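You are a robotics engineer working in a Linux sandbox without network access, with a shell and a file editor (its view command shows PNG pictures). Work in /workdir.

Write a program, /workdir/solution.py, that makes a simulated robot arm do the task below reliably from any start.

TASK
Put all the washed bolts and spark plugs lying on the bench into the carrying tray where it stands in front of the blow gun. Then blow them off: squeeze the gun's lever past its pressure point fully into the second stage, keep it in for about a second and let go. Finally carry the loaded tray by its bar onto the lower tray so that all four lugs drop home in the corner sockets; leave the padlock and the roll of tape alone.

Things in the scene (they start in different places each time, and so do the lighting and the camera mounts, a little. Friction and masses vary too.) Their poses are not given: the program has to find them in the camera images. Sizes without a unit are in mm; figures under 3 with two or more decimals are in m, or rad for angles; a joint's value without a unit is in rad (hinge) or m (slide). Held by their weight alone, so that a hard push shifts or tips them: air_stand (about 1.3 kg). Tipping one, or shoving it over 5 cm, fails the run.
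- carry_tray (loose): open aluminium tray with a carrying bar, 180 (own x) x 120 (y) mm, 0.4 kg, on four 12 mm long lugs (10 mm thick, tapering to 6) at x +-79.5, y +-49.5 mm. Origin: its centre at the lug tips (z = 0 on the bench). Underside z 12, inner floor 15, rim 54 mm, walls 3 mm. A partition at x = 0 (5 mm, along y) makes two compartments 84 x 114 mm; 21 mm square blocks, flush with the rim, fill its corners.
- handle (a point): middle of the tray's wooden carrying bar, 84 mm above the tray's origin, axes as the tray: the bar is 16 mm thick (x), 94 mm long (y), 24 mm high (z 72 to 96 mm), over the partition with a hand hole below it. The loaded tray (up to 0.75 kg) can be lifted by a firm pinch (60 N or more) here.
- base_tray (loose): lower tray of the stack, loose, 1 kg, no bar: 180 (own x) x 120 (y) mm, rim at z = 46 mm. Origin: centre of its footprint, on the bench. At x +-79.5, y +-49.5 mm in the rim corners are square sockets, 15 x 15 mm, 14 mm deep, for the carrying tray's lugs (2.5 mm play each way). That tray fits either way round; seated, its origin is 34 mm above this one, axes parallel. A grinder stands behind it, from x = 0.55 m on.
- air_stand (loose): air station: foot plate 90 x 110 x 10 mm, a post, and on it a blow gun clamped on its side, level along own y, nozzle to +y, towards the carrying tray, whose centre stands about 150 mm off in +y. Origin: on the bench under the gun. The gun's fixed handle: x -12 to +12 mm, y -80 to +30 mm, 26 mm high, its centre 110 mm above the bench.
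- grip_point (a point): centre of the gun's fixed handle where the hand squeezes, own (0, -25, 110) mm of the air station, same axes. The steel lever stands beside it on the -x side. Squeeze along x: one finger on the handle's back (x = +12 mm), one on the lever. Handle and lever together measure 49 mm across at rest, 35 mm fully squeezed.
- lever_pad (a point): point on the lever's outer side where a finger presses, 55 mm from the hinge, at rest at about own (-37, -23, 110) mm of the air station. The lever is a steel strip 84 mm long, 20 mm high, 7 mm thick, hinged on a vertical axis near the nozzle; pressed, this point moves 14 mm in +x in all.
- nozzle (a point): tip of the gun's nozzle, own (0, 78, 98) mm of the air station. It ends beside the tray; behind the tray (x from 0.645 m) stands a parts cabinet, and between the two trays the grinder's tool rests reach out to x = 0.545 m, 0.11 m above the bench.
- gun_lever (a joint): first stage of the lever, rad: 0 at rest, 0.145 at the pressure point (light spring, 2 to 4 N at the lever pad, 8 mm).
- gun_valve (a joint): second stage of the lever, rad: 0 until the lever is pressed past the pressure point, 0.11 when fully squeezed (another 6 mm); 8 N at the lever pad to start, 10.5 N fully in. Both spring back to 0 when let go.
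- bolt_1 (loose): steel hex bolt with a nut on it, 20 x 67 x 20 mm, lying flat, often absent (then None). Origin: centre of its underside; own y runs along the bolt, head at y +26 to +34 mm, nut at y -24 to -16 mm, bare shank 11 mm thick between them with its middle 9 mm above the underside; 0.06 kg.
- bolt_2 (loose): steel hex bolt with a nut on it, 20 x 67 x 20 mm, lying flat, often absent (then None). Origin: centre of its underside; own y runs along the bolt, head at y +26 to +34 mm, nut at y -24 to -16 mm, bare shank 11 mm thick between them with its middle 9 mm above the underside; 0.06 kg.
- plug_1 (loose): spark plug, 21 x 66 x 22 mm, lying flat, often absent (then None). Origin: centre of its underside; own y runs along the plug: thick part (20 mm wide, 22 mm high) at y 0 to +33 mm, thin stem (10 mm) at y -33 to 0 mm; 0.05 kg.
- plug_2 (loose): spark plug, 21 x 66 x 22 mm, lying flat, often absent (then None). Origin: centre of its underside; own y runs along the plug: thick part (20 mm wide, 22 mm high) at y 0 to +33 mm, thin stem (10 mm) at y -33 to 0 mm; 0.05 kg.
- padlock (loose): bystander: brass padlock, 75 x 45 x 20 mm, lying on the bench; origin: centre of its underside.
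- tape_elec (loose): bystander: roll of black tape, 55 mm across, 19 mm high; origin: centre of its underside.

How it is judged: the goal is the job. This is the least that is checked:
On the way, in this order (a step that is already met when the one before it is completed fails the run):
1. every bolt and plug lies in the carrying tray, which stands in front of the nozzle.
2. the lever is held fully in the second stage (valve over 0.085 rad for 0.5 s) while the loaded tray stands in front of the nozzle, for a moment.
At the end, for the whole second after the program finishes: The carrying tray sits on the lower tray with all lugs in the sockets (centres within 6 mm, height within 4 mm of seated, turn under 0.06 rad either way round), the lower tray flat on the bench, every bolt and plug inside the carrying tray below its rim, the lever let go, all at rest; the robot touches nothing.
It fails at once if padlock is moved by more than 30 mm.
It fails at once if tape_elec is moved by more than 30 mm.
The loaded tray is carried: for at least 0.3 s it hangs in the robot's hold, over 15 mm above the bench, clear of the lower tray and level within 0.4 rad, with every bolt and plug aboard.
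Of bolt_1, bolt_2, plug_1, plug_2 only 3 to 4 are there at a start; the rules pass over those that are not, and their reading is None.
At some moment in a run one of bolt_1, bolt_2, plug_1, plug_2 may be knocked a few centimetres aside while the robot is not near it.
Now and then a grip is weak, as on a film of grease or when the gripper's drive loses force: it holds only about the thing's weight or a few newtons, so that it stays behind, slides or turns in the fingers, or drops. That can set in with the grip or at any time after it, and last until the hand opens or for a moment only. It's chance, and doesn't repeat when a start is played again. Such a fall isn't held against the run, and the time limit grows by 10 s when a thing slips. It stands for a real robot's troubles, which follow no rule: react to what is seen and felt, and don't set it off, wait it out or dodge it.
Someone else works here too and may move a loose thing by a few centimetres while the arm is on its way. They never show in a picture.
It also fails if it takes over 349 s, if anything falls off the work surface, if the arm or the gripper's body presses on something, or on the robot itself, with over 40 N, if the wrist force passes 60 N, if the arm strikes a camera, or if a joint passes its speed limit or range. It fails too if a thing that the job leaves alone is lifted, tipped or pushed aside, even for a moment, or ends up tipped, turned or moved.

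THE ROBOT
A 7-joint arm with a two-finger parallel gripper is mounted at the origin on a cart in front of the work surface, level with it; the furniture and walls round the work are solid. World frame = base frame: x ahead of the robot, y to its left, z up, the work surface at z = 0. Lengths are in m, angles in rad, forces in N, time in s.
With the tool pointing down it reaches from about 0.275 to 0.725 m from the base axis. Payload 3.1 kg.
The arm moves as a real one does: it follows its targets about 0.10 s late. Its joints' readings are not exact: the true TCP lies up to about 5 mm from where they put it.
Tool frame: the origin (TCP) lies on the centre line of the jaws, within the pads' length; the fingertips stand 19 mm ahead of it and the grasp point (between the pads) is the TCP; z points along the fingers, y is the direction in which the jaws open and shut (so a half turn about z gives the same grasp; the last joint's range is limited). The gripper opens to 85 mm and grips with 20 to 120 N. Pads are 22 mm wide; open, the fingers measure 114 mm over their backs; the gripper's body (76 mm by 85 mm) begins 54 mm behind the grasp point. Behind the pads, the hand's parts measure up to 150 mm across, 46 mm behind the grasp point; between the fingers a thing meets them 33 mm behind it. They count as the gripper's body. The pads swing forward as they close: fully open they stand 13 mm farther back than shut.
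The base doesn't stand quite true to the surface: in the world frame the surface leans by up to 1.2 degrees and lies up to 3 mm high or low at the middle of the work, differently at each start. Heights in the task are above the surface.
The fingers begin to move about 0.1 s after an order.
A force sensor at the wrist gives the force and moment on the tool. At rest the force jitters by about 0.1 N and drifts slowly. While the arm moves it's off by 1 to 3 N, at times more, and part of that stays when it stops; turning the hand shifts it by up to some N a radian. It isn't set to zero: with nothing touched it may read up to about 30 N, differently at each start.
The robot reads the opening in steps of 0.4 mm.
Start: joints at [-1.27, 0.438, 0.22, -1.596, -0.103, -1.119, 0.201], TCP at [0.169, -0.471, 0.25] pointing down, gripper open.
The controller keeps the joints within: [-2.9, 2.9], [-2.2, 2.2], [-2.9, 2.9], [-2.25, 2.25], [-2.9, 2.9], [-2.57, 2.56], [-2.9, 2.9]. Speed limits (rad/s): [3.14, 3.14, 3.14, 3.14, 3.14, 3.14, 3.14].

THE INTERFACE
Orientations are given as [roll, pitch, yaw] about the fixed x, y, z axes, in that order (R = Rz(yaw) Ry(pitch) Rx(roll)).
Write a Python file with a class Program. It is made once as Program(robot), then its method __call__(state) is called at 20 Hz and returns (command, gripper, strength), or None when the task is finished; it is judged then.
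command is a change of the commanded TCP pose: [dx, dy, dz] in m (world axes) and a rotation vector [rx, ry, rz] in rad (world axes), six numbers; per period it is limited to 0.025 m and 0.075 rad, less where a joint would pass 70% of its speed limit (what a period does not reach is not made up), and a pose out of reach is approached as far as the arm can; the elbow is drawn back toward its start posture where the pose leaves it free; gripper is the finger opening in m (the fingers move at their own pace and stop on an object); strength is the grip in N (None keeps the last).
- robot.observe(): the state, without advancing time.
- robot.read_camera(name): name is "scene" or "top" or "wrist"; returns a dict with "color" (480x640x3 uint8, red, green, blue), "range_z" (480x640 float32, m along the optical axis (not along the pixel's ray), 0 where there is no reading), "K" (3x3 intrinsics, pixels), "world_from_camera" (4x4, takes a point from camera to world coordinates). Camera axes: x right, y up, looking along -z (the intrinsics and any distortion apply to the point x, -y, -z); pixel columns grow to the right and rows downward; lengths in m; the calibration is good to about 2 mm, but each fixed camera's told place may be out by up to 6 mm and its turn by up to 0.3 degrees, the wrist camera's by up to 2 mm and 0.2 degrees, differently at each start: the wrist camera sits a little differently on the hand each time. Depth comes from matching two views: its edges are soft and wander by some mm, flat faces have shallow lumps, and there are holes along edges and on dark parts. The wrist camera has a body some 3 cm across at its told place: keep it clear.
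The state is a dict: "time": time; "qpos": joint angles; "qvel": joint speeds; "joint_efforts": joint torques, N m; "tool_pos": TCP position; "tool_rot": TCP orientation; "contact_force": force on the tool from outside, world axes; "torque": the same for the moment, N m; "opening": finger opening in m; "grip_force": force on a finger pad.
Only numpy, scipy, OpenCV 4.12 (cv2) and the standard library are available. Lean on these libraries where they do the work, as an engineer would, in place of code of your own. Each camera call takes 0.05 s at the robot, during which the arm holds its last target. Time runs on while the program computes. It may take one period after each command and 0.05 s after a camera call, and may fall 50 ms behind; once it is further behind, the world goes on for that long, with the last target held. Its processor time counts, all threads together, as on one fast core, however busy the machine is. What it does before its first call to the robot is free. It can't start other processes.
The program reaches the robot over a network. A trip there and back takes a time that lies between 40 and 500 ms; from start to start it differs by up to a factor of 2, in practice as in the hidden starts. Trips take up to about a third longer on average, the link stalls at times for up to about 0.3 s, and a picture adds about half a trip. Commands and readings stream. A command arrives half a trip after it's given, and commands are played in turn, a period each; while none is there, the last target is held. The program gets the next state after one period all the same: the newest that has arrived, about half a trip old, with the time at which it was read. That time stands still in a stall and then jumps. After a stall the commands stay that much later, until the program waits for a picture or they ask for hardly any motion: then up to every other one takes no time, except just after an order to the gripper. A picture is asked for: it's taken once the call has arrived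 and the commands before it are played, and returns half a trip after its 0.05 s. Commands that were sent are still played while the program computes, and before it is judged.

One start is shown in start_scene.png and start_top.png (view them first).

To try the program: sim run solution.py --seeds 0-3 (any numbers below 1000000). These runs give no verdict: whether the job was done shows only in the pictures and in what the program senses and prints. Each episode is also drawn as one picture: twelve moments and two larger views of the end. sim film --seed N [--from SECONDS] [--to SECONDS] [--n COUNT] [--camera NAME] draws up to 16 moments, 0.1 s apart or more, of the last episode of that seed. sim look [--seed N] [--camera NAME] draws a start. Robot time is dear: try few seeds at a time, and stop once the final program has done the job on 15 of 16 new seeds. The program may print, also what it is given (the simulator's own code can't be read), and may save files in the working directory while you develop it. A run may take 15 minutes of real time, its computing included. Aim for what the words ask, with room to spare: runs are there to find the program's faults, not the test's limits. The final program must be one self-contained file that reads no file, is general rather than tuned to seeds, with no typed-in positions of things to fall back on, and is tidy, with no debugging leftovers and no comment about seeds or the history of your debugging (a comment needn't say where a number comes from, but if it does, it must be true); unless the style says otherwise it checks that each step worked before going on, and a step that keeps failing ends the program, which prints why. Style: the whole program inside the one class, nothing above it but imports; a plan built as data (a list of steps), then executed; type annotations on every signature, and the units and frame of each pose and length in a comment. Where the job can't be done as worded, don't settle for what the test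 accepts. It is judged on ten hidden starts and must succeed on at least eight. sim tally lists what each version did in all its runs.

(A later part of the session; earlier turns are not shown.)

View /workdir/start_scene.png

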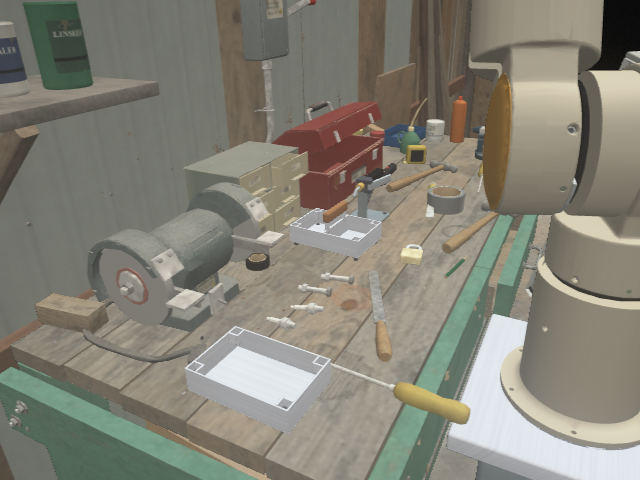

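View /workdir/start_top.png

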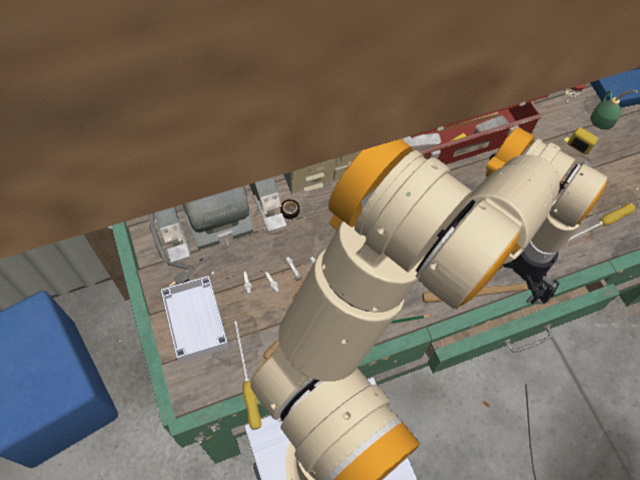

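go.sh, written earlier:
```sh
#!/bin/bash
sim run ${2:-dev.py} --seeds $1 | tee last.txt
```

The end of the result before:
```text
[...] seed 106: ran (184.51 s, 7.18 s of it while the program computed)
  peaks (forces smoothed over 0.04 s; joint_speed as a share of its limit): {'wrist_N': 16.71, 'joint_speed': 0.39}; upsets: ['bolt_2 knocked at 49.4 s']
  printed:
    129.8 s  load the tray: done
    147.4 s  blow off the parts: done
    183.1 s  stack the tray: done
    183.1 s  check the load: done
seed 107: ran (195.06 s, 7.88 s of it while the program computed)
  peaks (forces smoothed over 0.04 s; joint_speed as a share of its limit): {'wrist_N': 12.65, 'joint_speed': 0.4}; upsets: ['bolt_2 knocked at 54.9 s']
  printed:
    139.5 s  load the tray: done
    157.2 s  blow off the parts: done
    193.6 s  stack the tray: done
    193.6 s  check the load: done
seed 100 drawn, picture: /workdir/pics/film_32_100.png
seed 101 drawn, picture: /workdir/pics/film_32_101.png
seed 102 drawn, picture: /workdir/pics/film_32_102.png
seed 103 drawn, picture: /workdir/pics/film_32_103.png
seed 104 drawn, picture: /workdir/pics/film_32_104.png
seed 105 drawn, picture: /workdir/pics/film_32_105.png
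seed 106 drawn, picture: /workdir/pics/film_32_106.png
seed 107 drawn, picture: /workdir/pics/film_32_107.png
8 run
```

```bash
cd /workdir; ./go.sh 108-115 solution.py | grep -vE 'find the bench: done|calibrate.*done|survey.*done|drawn|printed'; python3 -c "
import cv2,glob,numpy as np
for n,r in (('a',range(100,108)),('b',range(108,116))):
    I=[cv2.resize(cv2.imread(glob.glob(f'pics/film_*_{s}.png')[0])[675:],None,fx=.75,fy=.75,interpolation=3) for s in r]
    cv2.imwrite(n+'.png',np.vstack([np.hstack(I[i:i+2]) for i in range(0,8,2)]))"; sim tally
```

View /workdir/a.png

View /workdir/b.png

```text
seed 108: ran (186.97 s, 7.86 s of it while the program computed)
  peaks (forces smoothed over 0.04 s; joint_speed as a share of its limit): {'wrist_N': 13.49, 'joint_speed': 0.4}; upsets: ['bolt_1 was moved 27 mm at 21.0 s', 'bolt_2 knocked at 50.5 s']
    131.0 s  load the tray: done
    147.9 s  blow off the parts: done
    185.5 s  stack the tray: done
    185.5 s  check the load: done
seed 109: ran (160.08 s, 6.96 s of it while the program computed)
  peaks (forces smoothed over 0.04 s; joint_speed as a share of its limit): {'wrist_N': 12.04, 'joint_speed': 0.39}
    103.9 s  load the tray: done
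    123.6 s  blow off the parts: done
    158.7 s  stack the tray: done
    158.7 s  check the load: done
seed 110: ran (314.19 s, 14.28 s of it while the program computed)
  peaks (forces smoothed over 0.04 s; joint_speed as a share of its limit): {'wrist_N': 18.13, 'joint_speed': 0.4}; upsets: ['bolt_2 knocked at 45.7 s']
     88.3 s  load the tray: the hand bumped into something
    118.1 s  load the tray: the hand bumped into something
    148.0 s  load the tray: the hand bumped into something
    177.4 s  load the tray: the hand bumped into something
    246.0 s  load the tray: done
    266.4 s  blow off the parts: done
    312.7 s  stack the tray: done
    312.7 s  check the load: done
seed 111: ran (161.63 s, 6.98 s of it while the program computed)
  peaks (forces smoothed over 0.04 s; joint_speed as a share of its limit): {'wrist_N': 12.62, 'joint_speed': 0.39}; upsets: ['bolt_1 knocked at 12.0 s']
    105.8 s  load the tray: done
    125.1 s  blow off the parts: done
    160.2 s  stack the tray: done
    160.2 s  check the load: done
seed 112: ran (191.36 s, 7.26 s of it while the program computed)
  peaks (forces smoothed over 0.04 s; joint_speed as a share of its limit): {'wrist_N': 16.48, 'joint_speed': 0.39}; upsets: ['bolt_1 knocked at 50.4 s']
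    134.9 s  load the tray: done
    152.6 s  blow off the parts: done
    189.9 s  stack the tray: done
    189.9 s  check the load: done
seed 113: ran (169.76 s, 6.97 s of it while the program computed)
  peaks (forces smoothed over 0.04 s; joint_speed as a share of its limit): {'wrist_N': 21.86, 'joint_speed': 0.39}
    108.7 s  load the tray: done
    129.9 s  blow off the parts: done
    168.3 s  stack the tray: done
    168.3 s  check the load: done
seed 114: ran (169.14 s, 7.63 s of it while the program computed)
  peaks (forces smoothed over 0.04 s; joint_speed as a share of its limit): {'wrist_N': 13.18, 'joint_speed': 0.4}; upsets: ['bolt_1 knocked at 8.4 s']
    108.4 s  load the tray: done
    132.1 s  blow off the parts: done
    167.7 s  stack the tray: done
    167.7 s  check the load: done
seed 115: ran (248.29 s, 8.05 s of it while the program computed)
  peaks (forces smoothed over 0.04 s; joint_speed as a share of its limit): {'wrist_N': 42.24, 'joint_speed': 0.4}; upsets: ['bolt_1 knocked at 37.1 s']
    151.7 s  load the tray: done
    169.1 s  blow off the parts: done
    203.0 s  stack the tray: the arm does not reach its goal
    246.8 s  stack the tray: done
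    246.8 s  check the load: done
8 run
versions 1-3: 3 runs
version 4, dev.py: 1 runs, on seeds 1; peak wrist force 59 N, highest fall 0 mm, largest shift of a thing to be left alone 0 mm
version 5, dev.py: 1 runs, on seeds 1; peak wrist force 12 N, highest fall 0 mm, largest shift of a thing to be left alone 0 mm
version 6, dev.py: 2 runs, on seeds 2-3; peak wrist force 16 N, highest fall 3 mm, largest shift of a thing to be left alone 0 mm
version 7, dev.py: 4 runs, on seeds 2,4-6; peak wrist force 62 N, highest fall 3 mm, largest shift of a thing to be left alone 0 mm
version 8, dev.py: 4 runs, on seeds 2,4,7-8; peak wrist force 20 N, highest fall 3 mm, largest shift of a thing to be left alone 0 mm
version 9, ia.py: 1 runs, on seeds 9; peak wrist force 11 N, highest fall 38 mm, largest shift of a thing to be left alone 0 mm
version 10, ib.py: 1 runs, on seeds 10; peak wrist force 18 N, highest fall 33 mm, largest shift of a thing to be left alone 0 mm
version 11, ic.py: 2 runs, on seeds 9,11; peak wrist force 22 N, highest fall 7 mm, largest shift of a thing to be left alone 0 mm
version 12, ic.py: 2 runs, on seeds 12-13; peak wrist force 35 N, highest fall 39 mm, largest shift of a thing to be left alone 0 mm
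version 13, ic.py: 2 runs, on seeds 12-13; peak wrist force 12 N, highest fall 6 mm, largest shift of a thing to be left alone 0 mm
version 14, ic.py: 1 runs, on seeds 12; peak wrist force 12 N, highest fall 8 mm, largest shift of a thing to be left alone 0 mm
version 15, solution.py as it stands: 16 runs, on seeds 100-115; peak wrist force 42 N, highest fall 3 mm, largest shift of a thing to be left alone 0 mm
```

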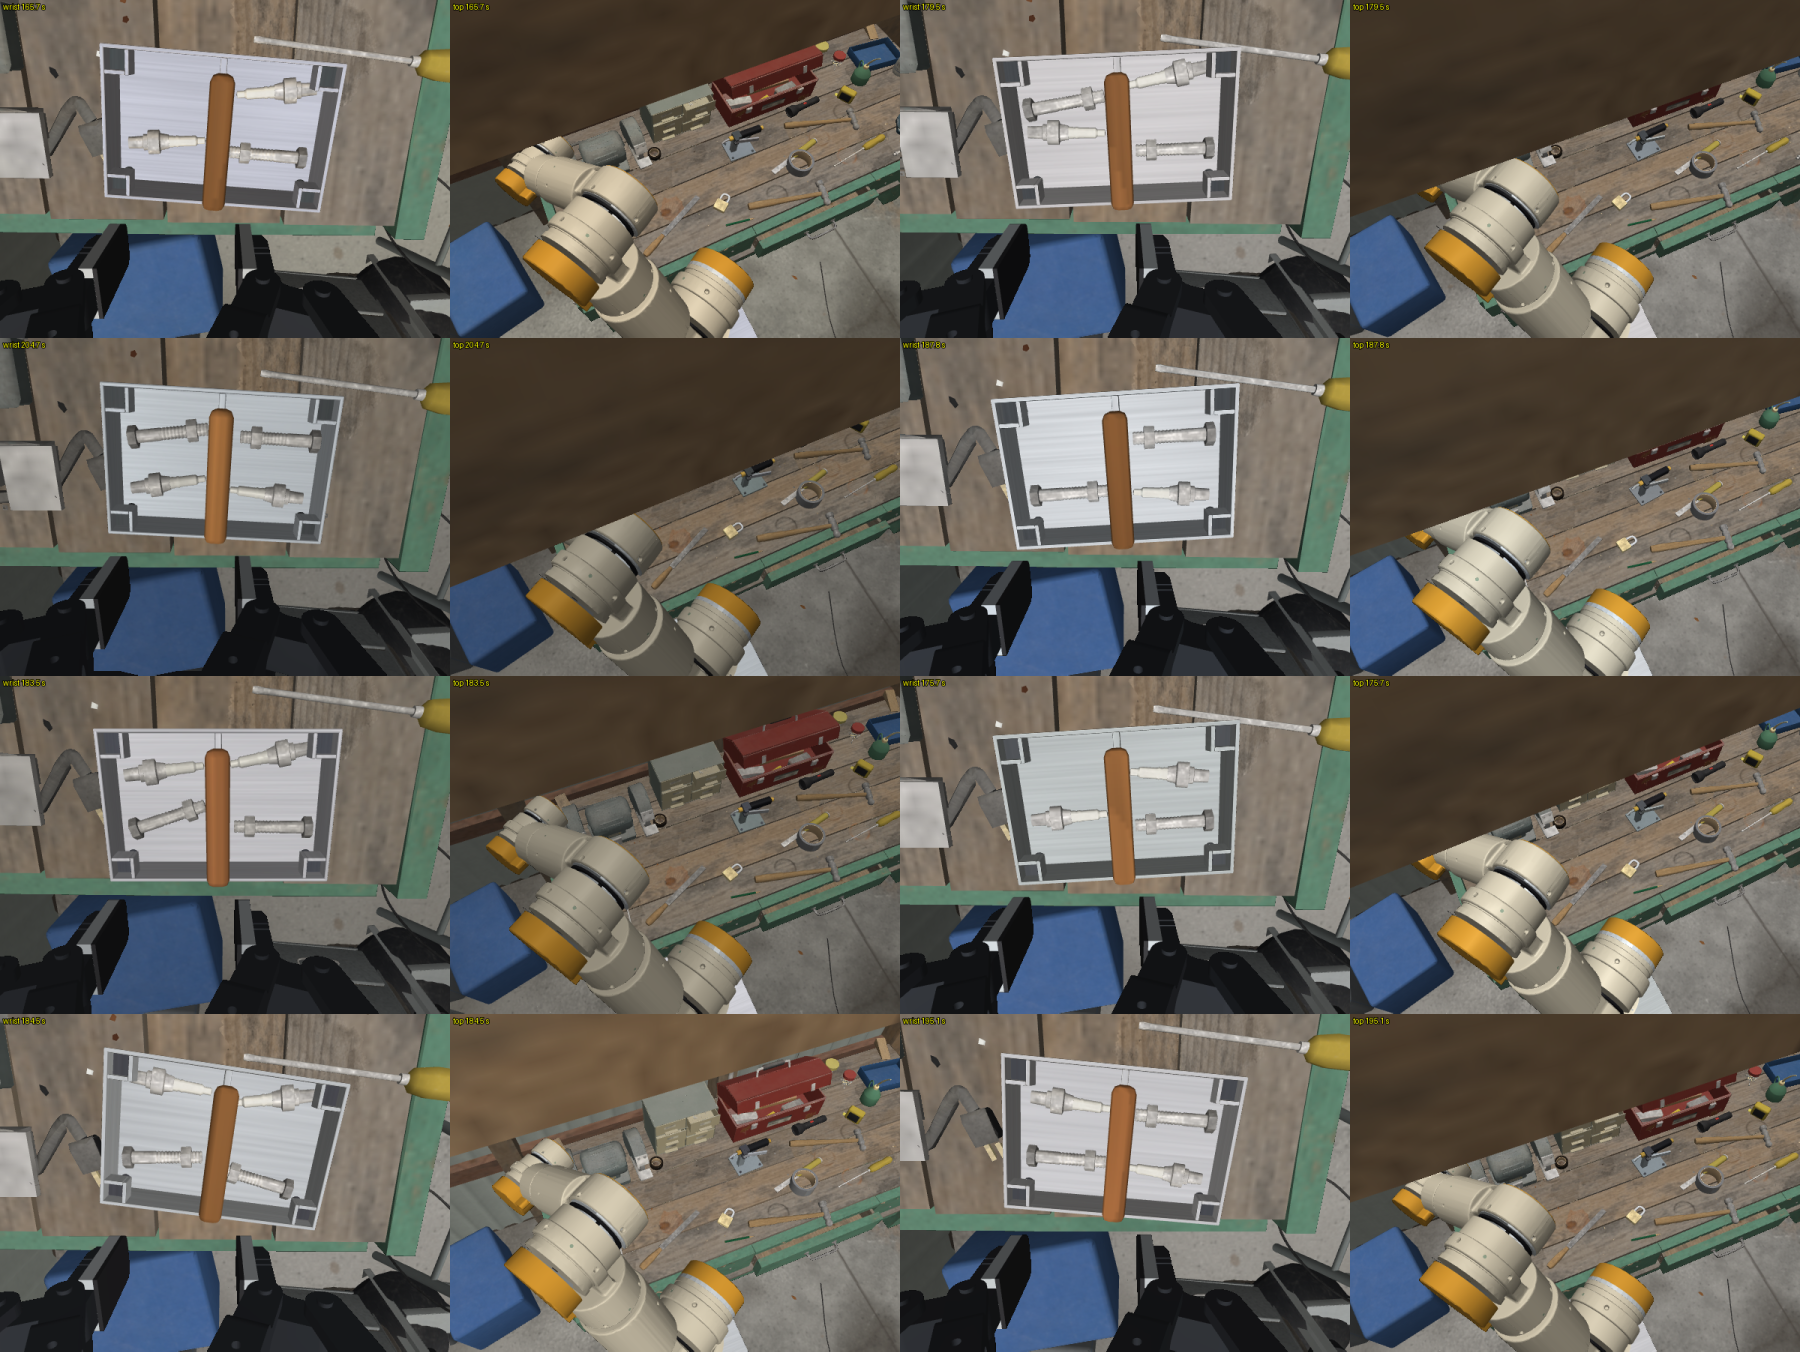

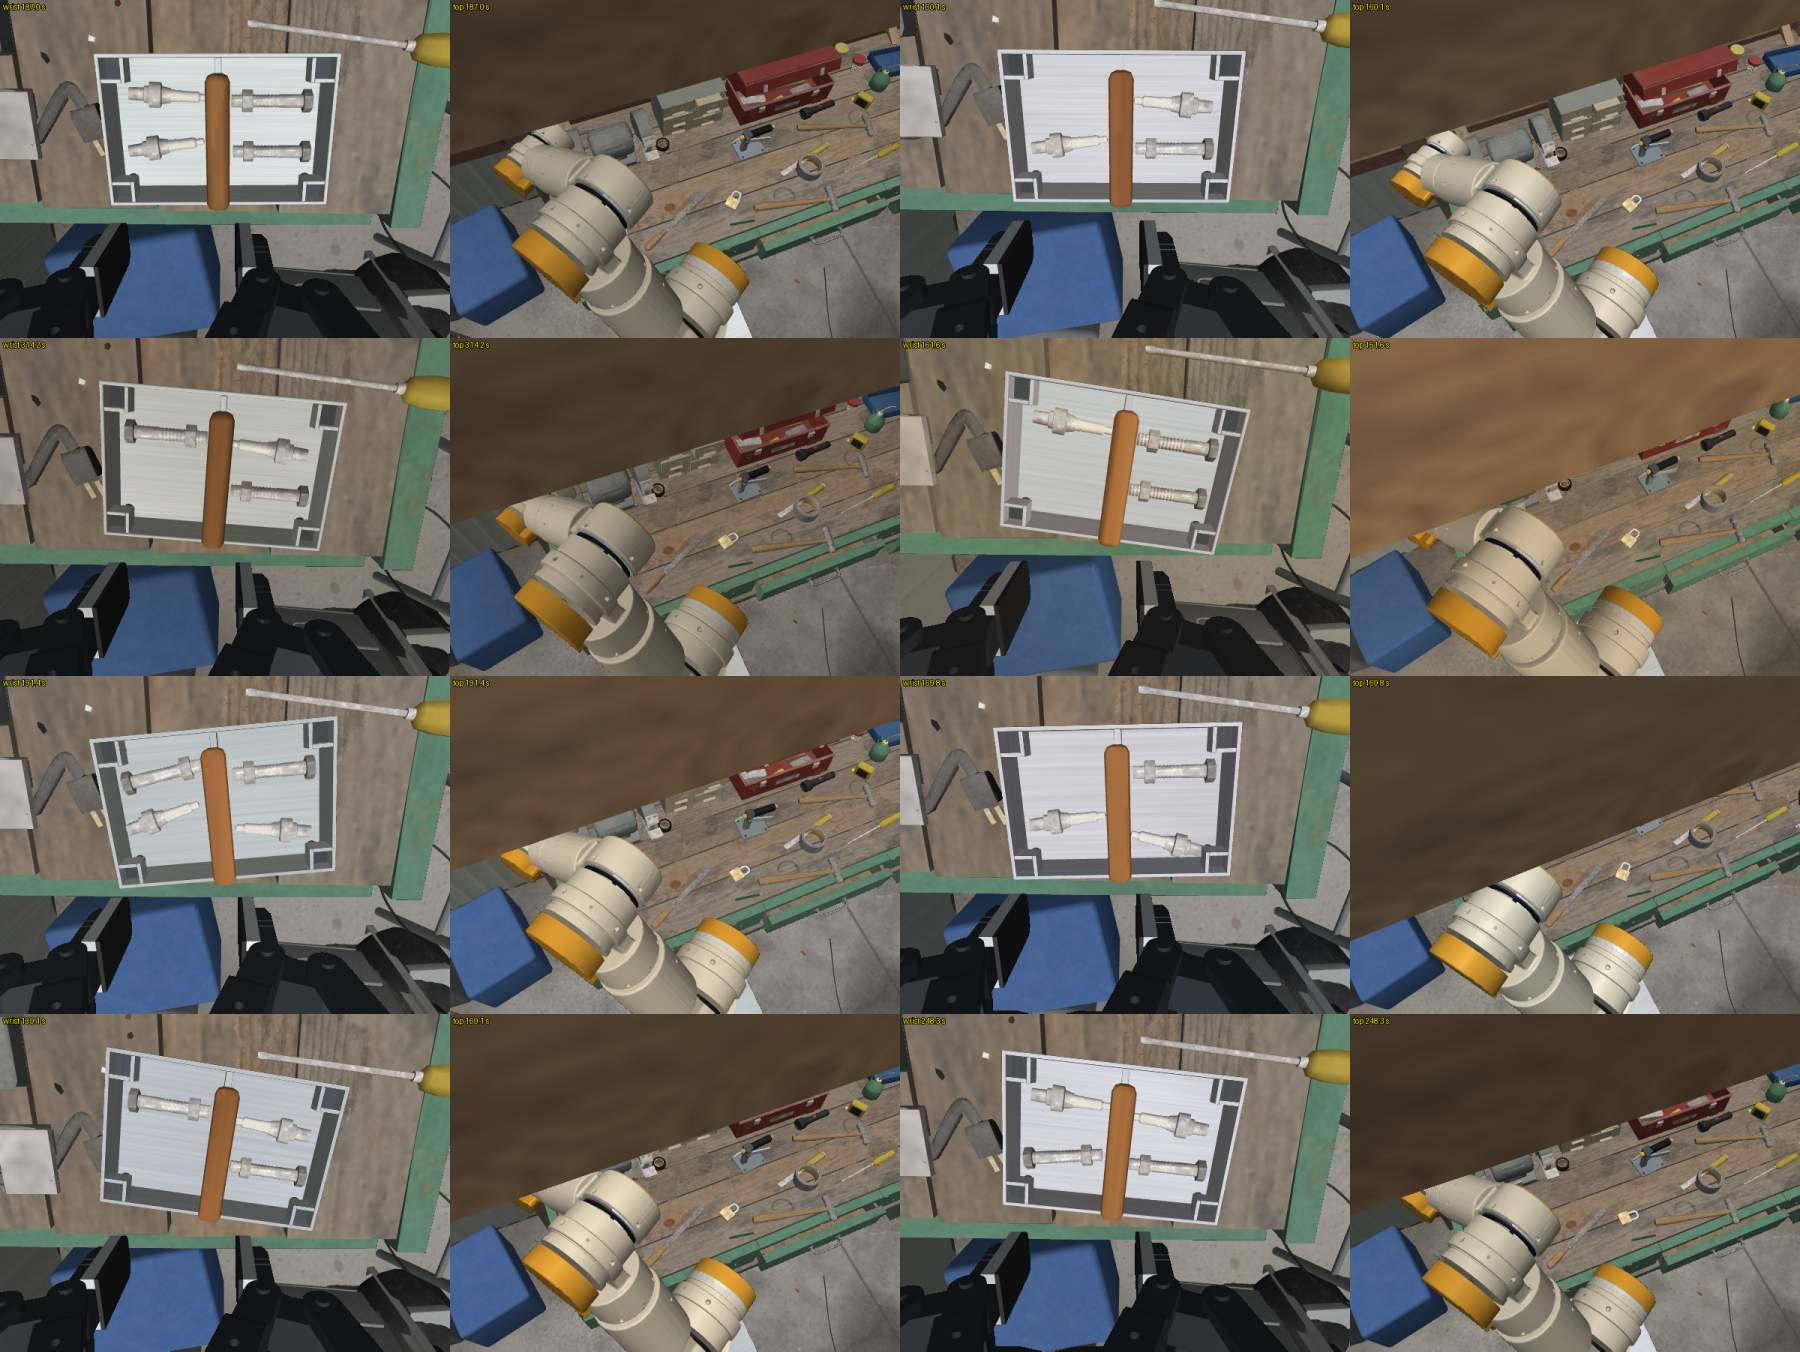

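```bash
cd /workdir; a=$(sim film --seed 110 --from 80 --to 89.5 --n 12 --camera wrist | cut -d' ' -f2); b=$(sim film --seed 115 --from 184 --to 212 --n 12 --camera wrist| cut -d' ' -f2); c=$(sim film --seed 115 --from 184 --to 212 --n 12 --camera scene| cut -d' ' -f2); python3 -c "
import cv2,glob,numpy as np
cv2.imwrite('a.png',np.vstack([cv2.imread(f) for f in ('$a','$b','$c')]))
I=[cv2.resize(cv2.imread(glob.glob(f'pics/film_*_{s}.png')[0])[525:675,940:1140],None,fx=2,fy=2,interpolation=2) for s in range(100,116)]
cv2.imwrite('b.png',np.vstack([np.hstack(I[i:i+4]) for i in range(0,16,4)]))"
```

View /workdir/a.png

View /workdir/b.png

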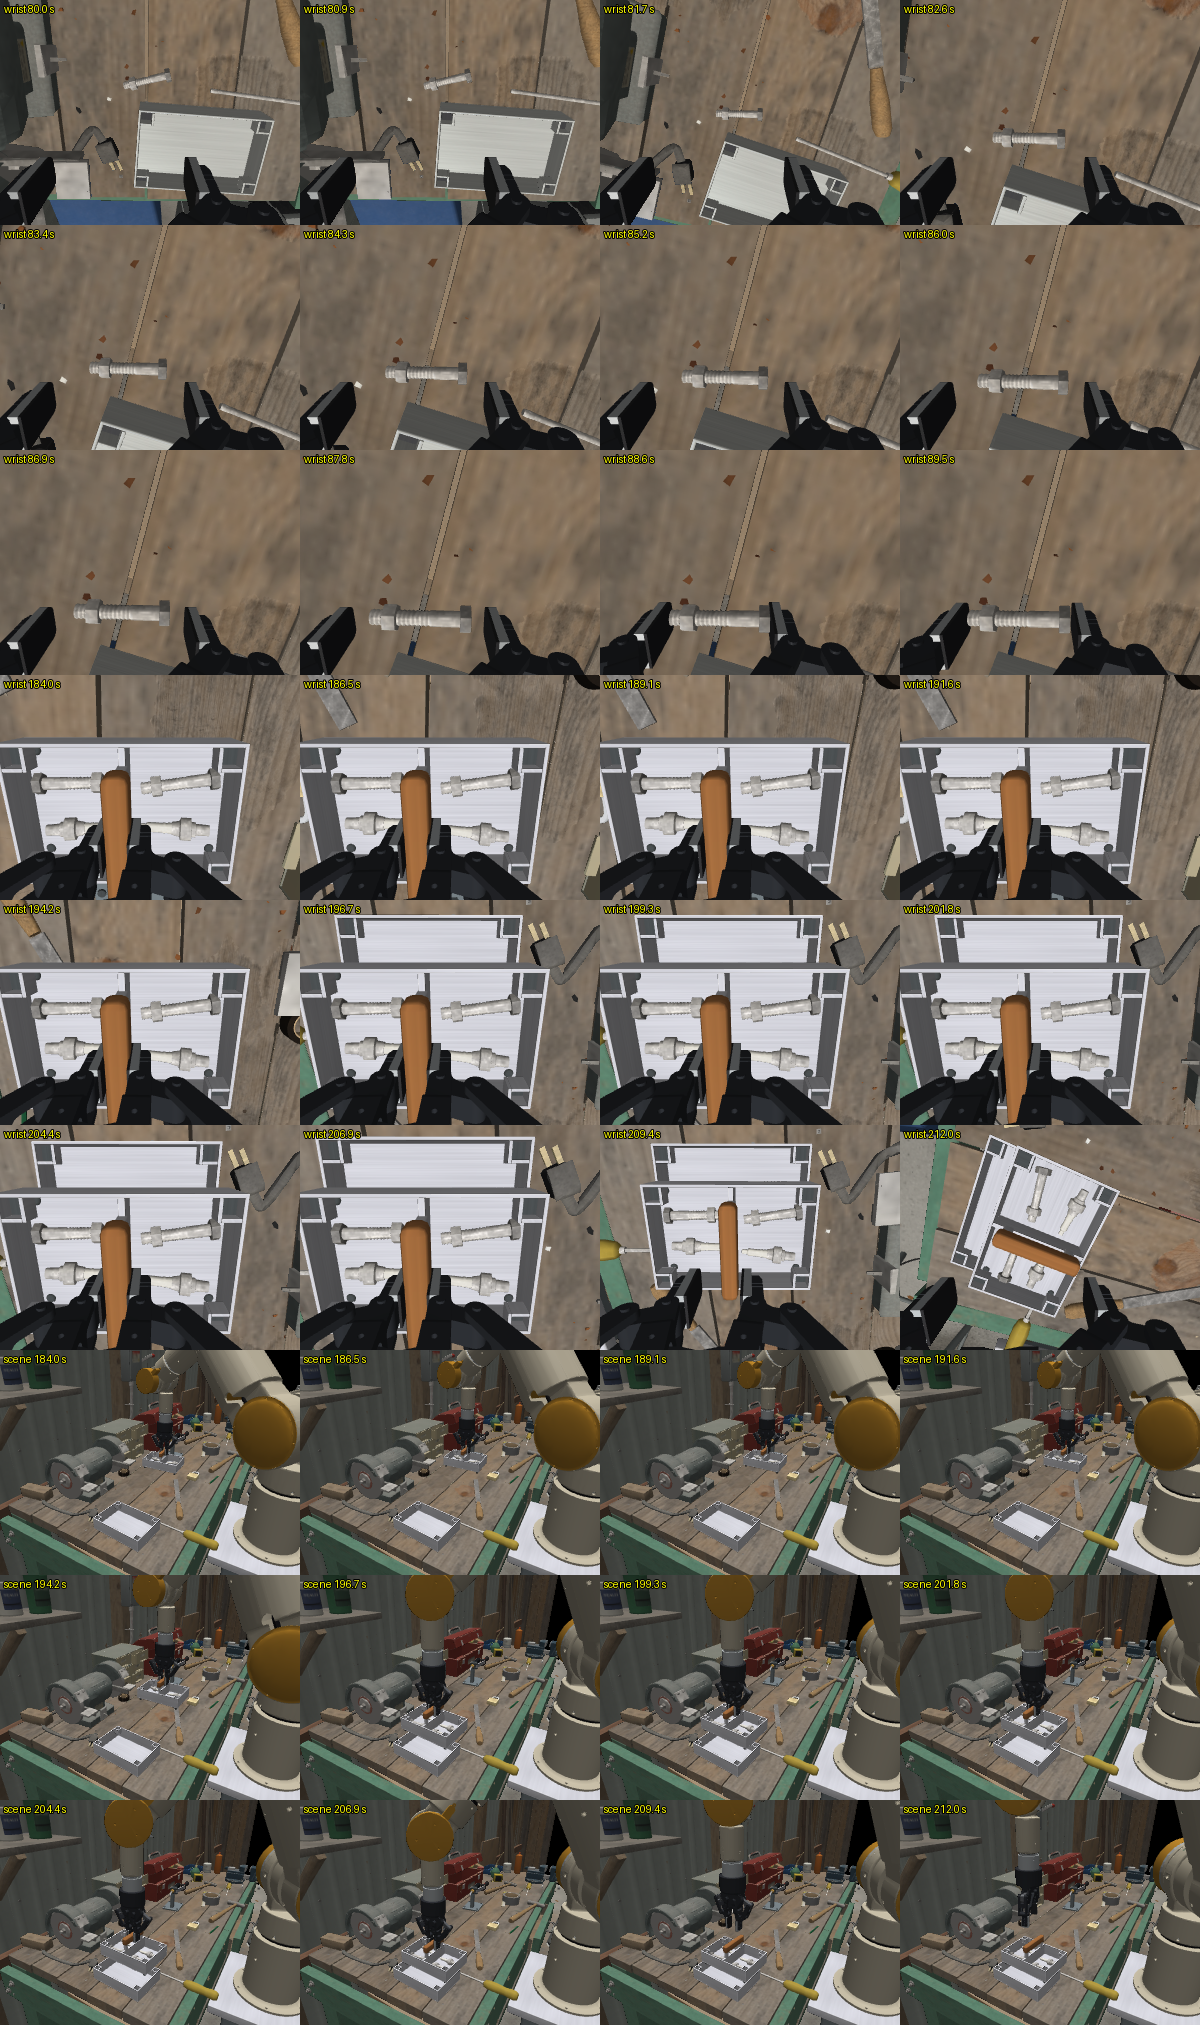

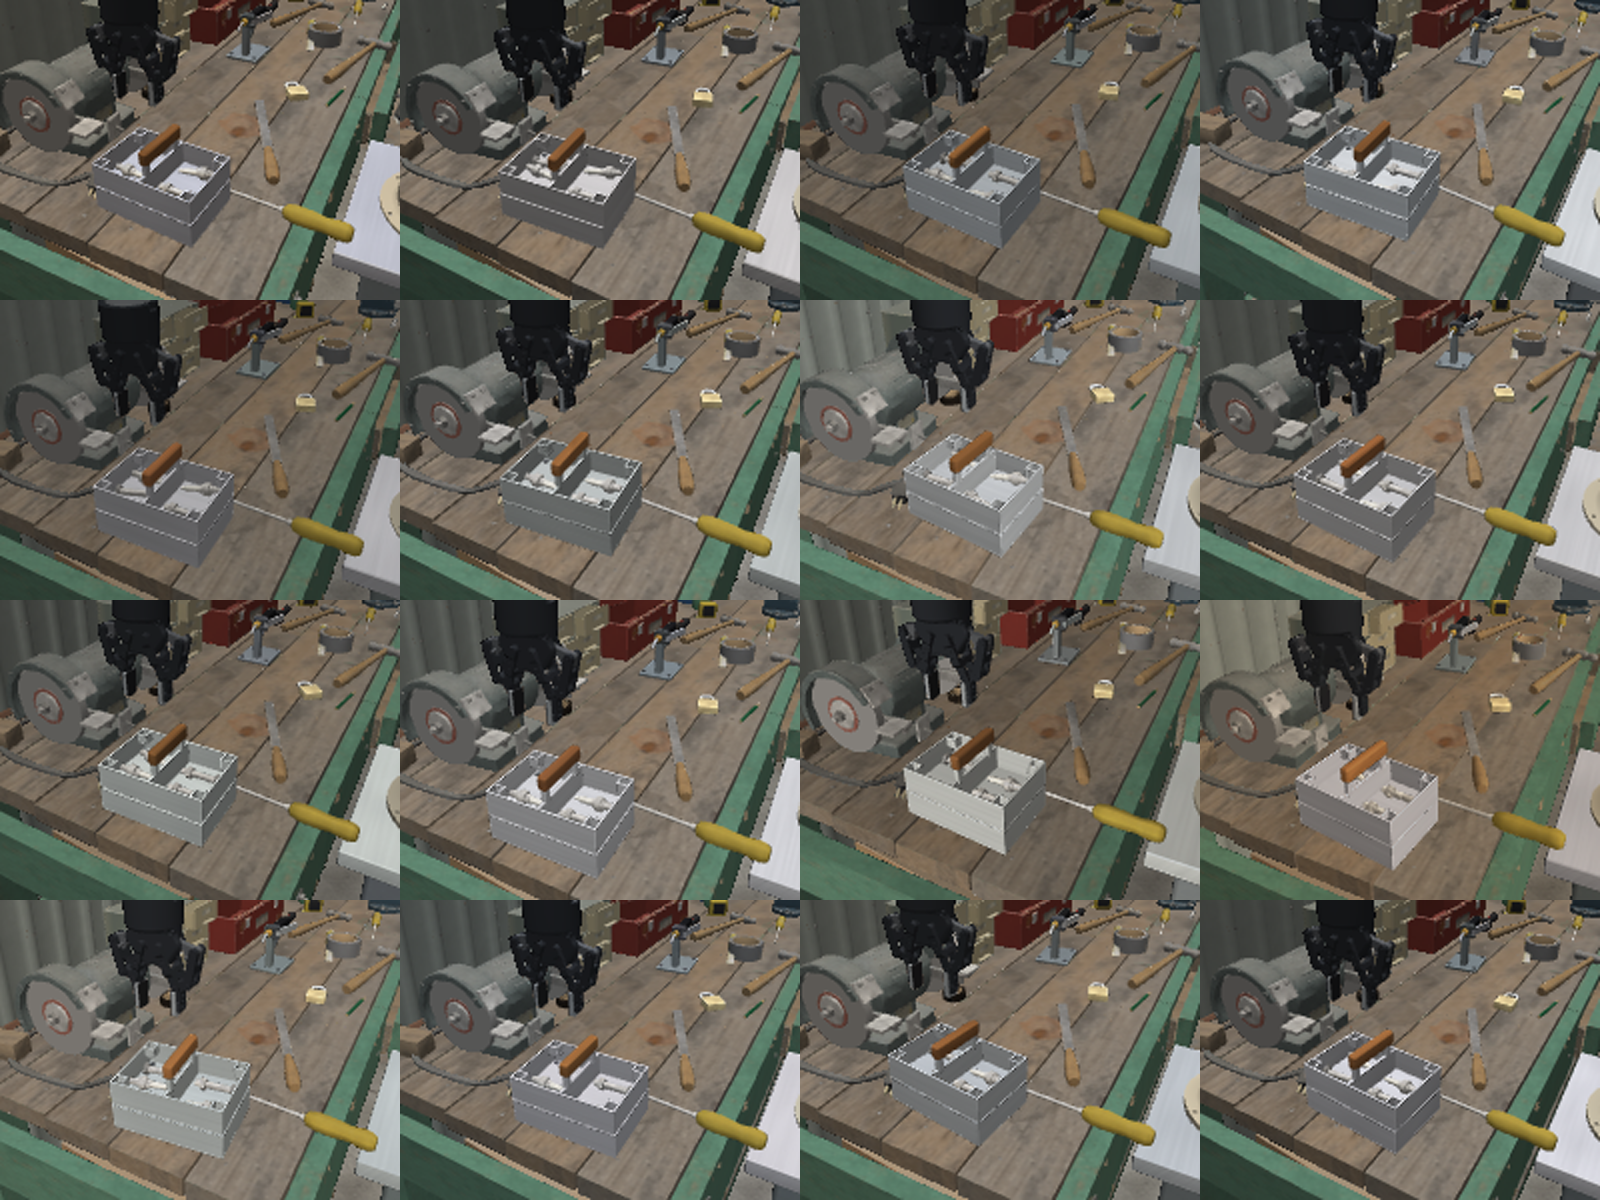

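```bash
cd /workdir; rm -rf d __pycache__ p0.py p1.py t[1-5].py i[abc].py mk.py ed.py off.py lg.py vis.py dev.py wrap.txt inj.txt go.sh last.txt [abc].png; ls; sim tally | tail -1
```

```text
pics
solution.py
start_scene.png
start_top.png
version 15, solution.py as it stands: 16 runs, on seeds 100-115; peak wrist force 42 N, highest fall 3 mm, largest shift of a thing to be left alone 0 mm
```

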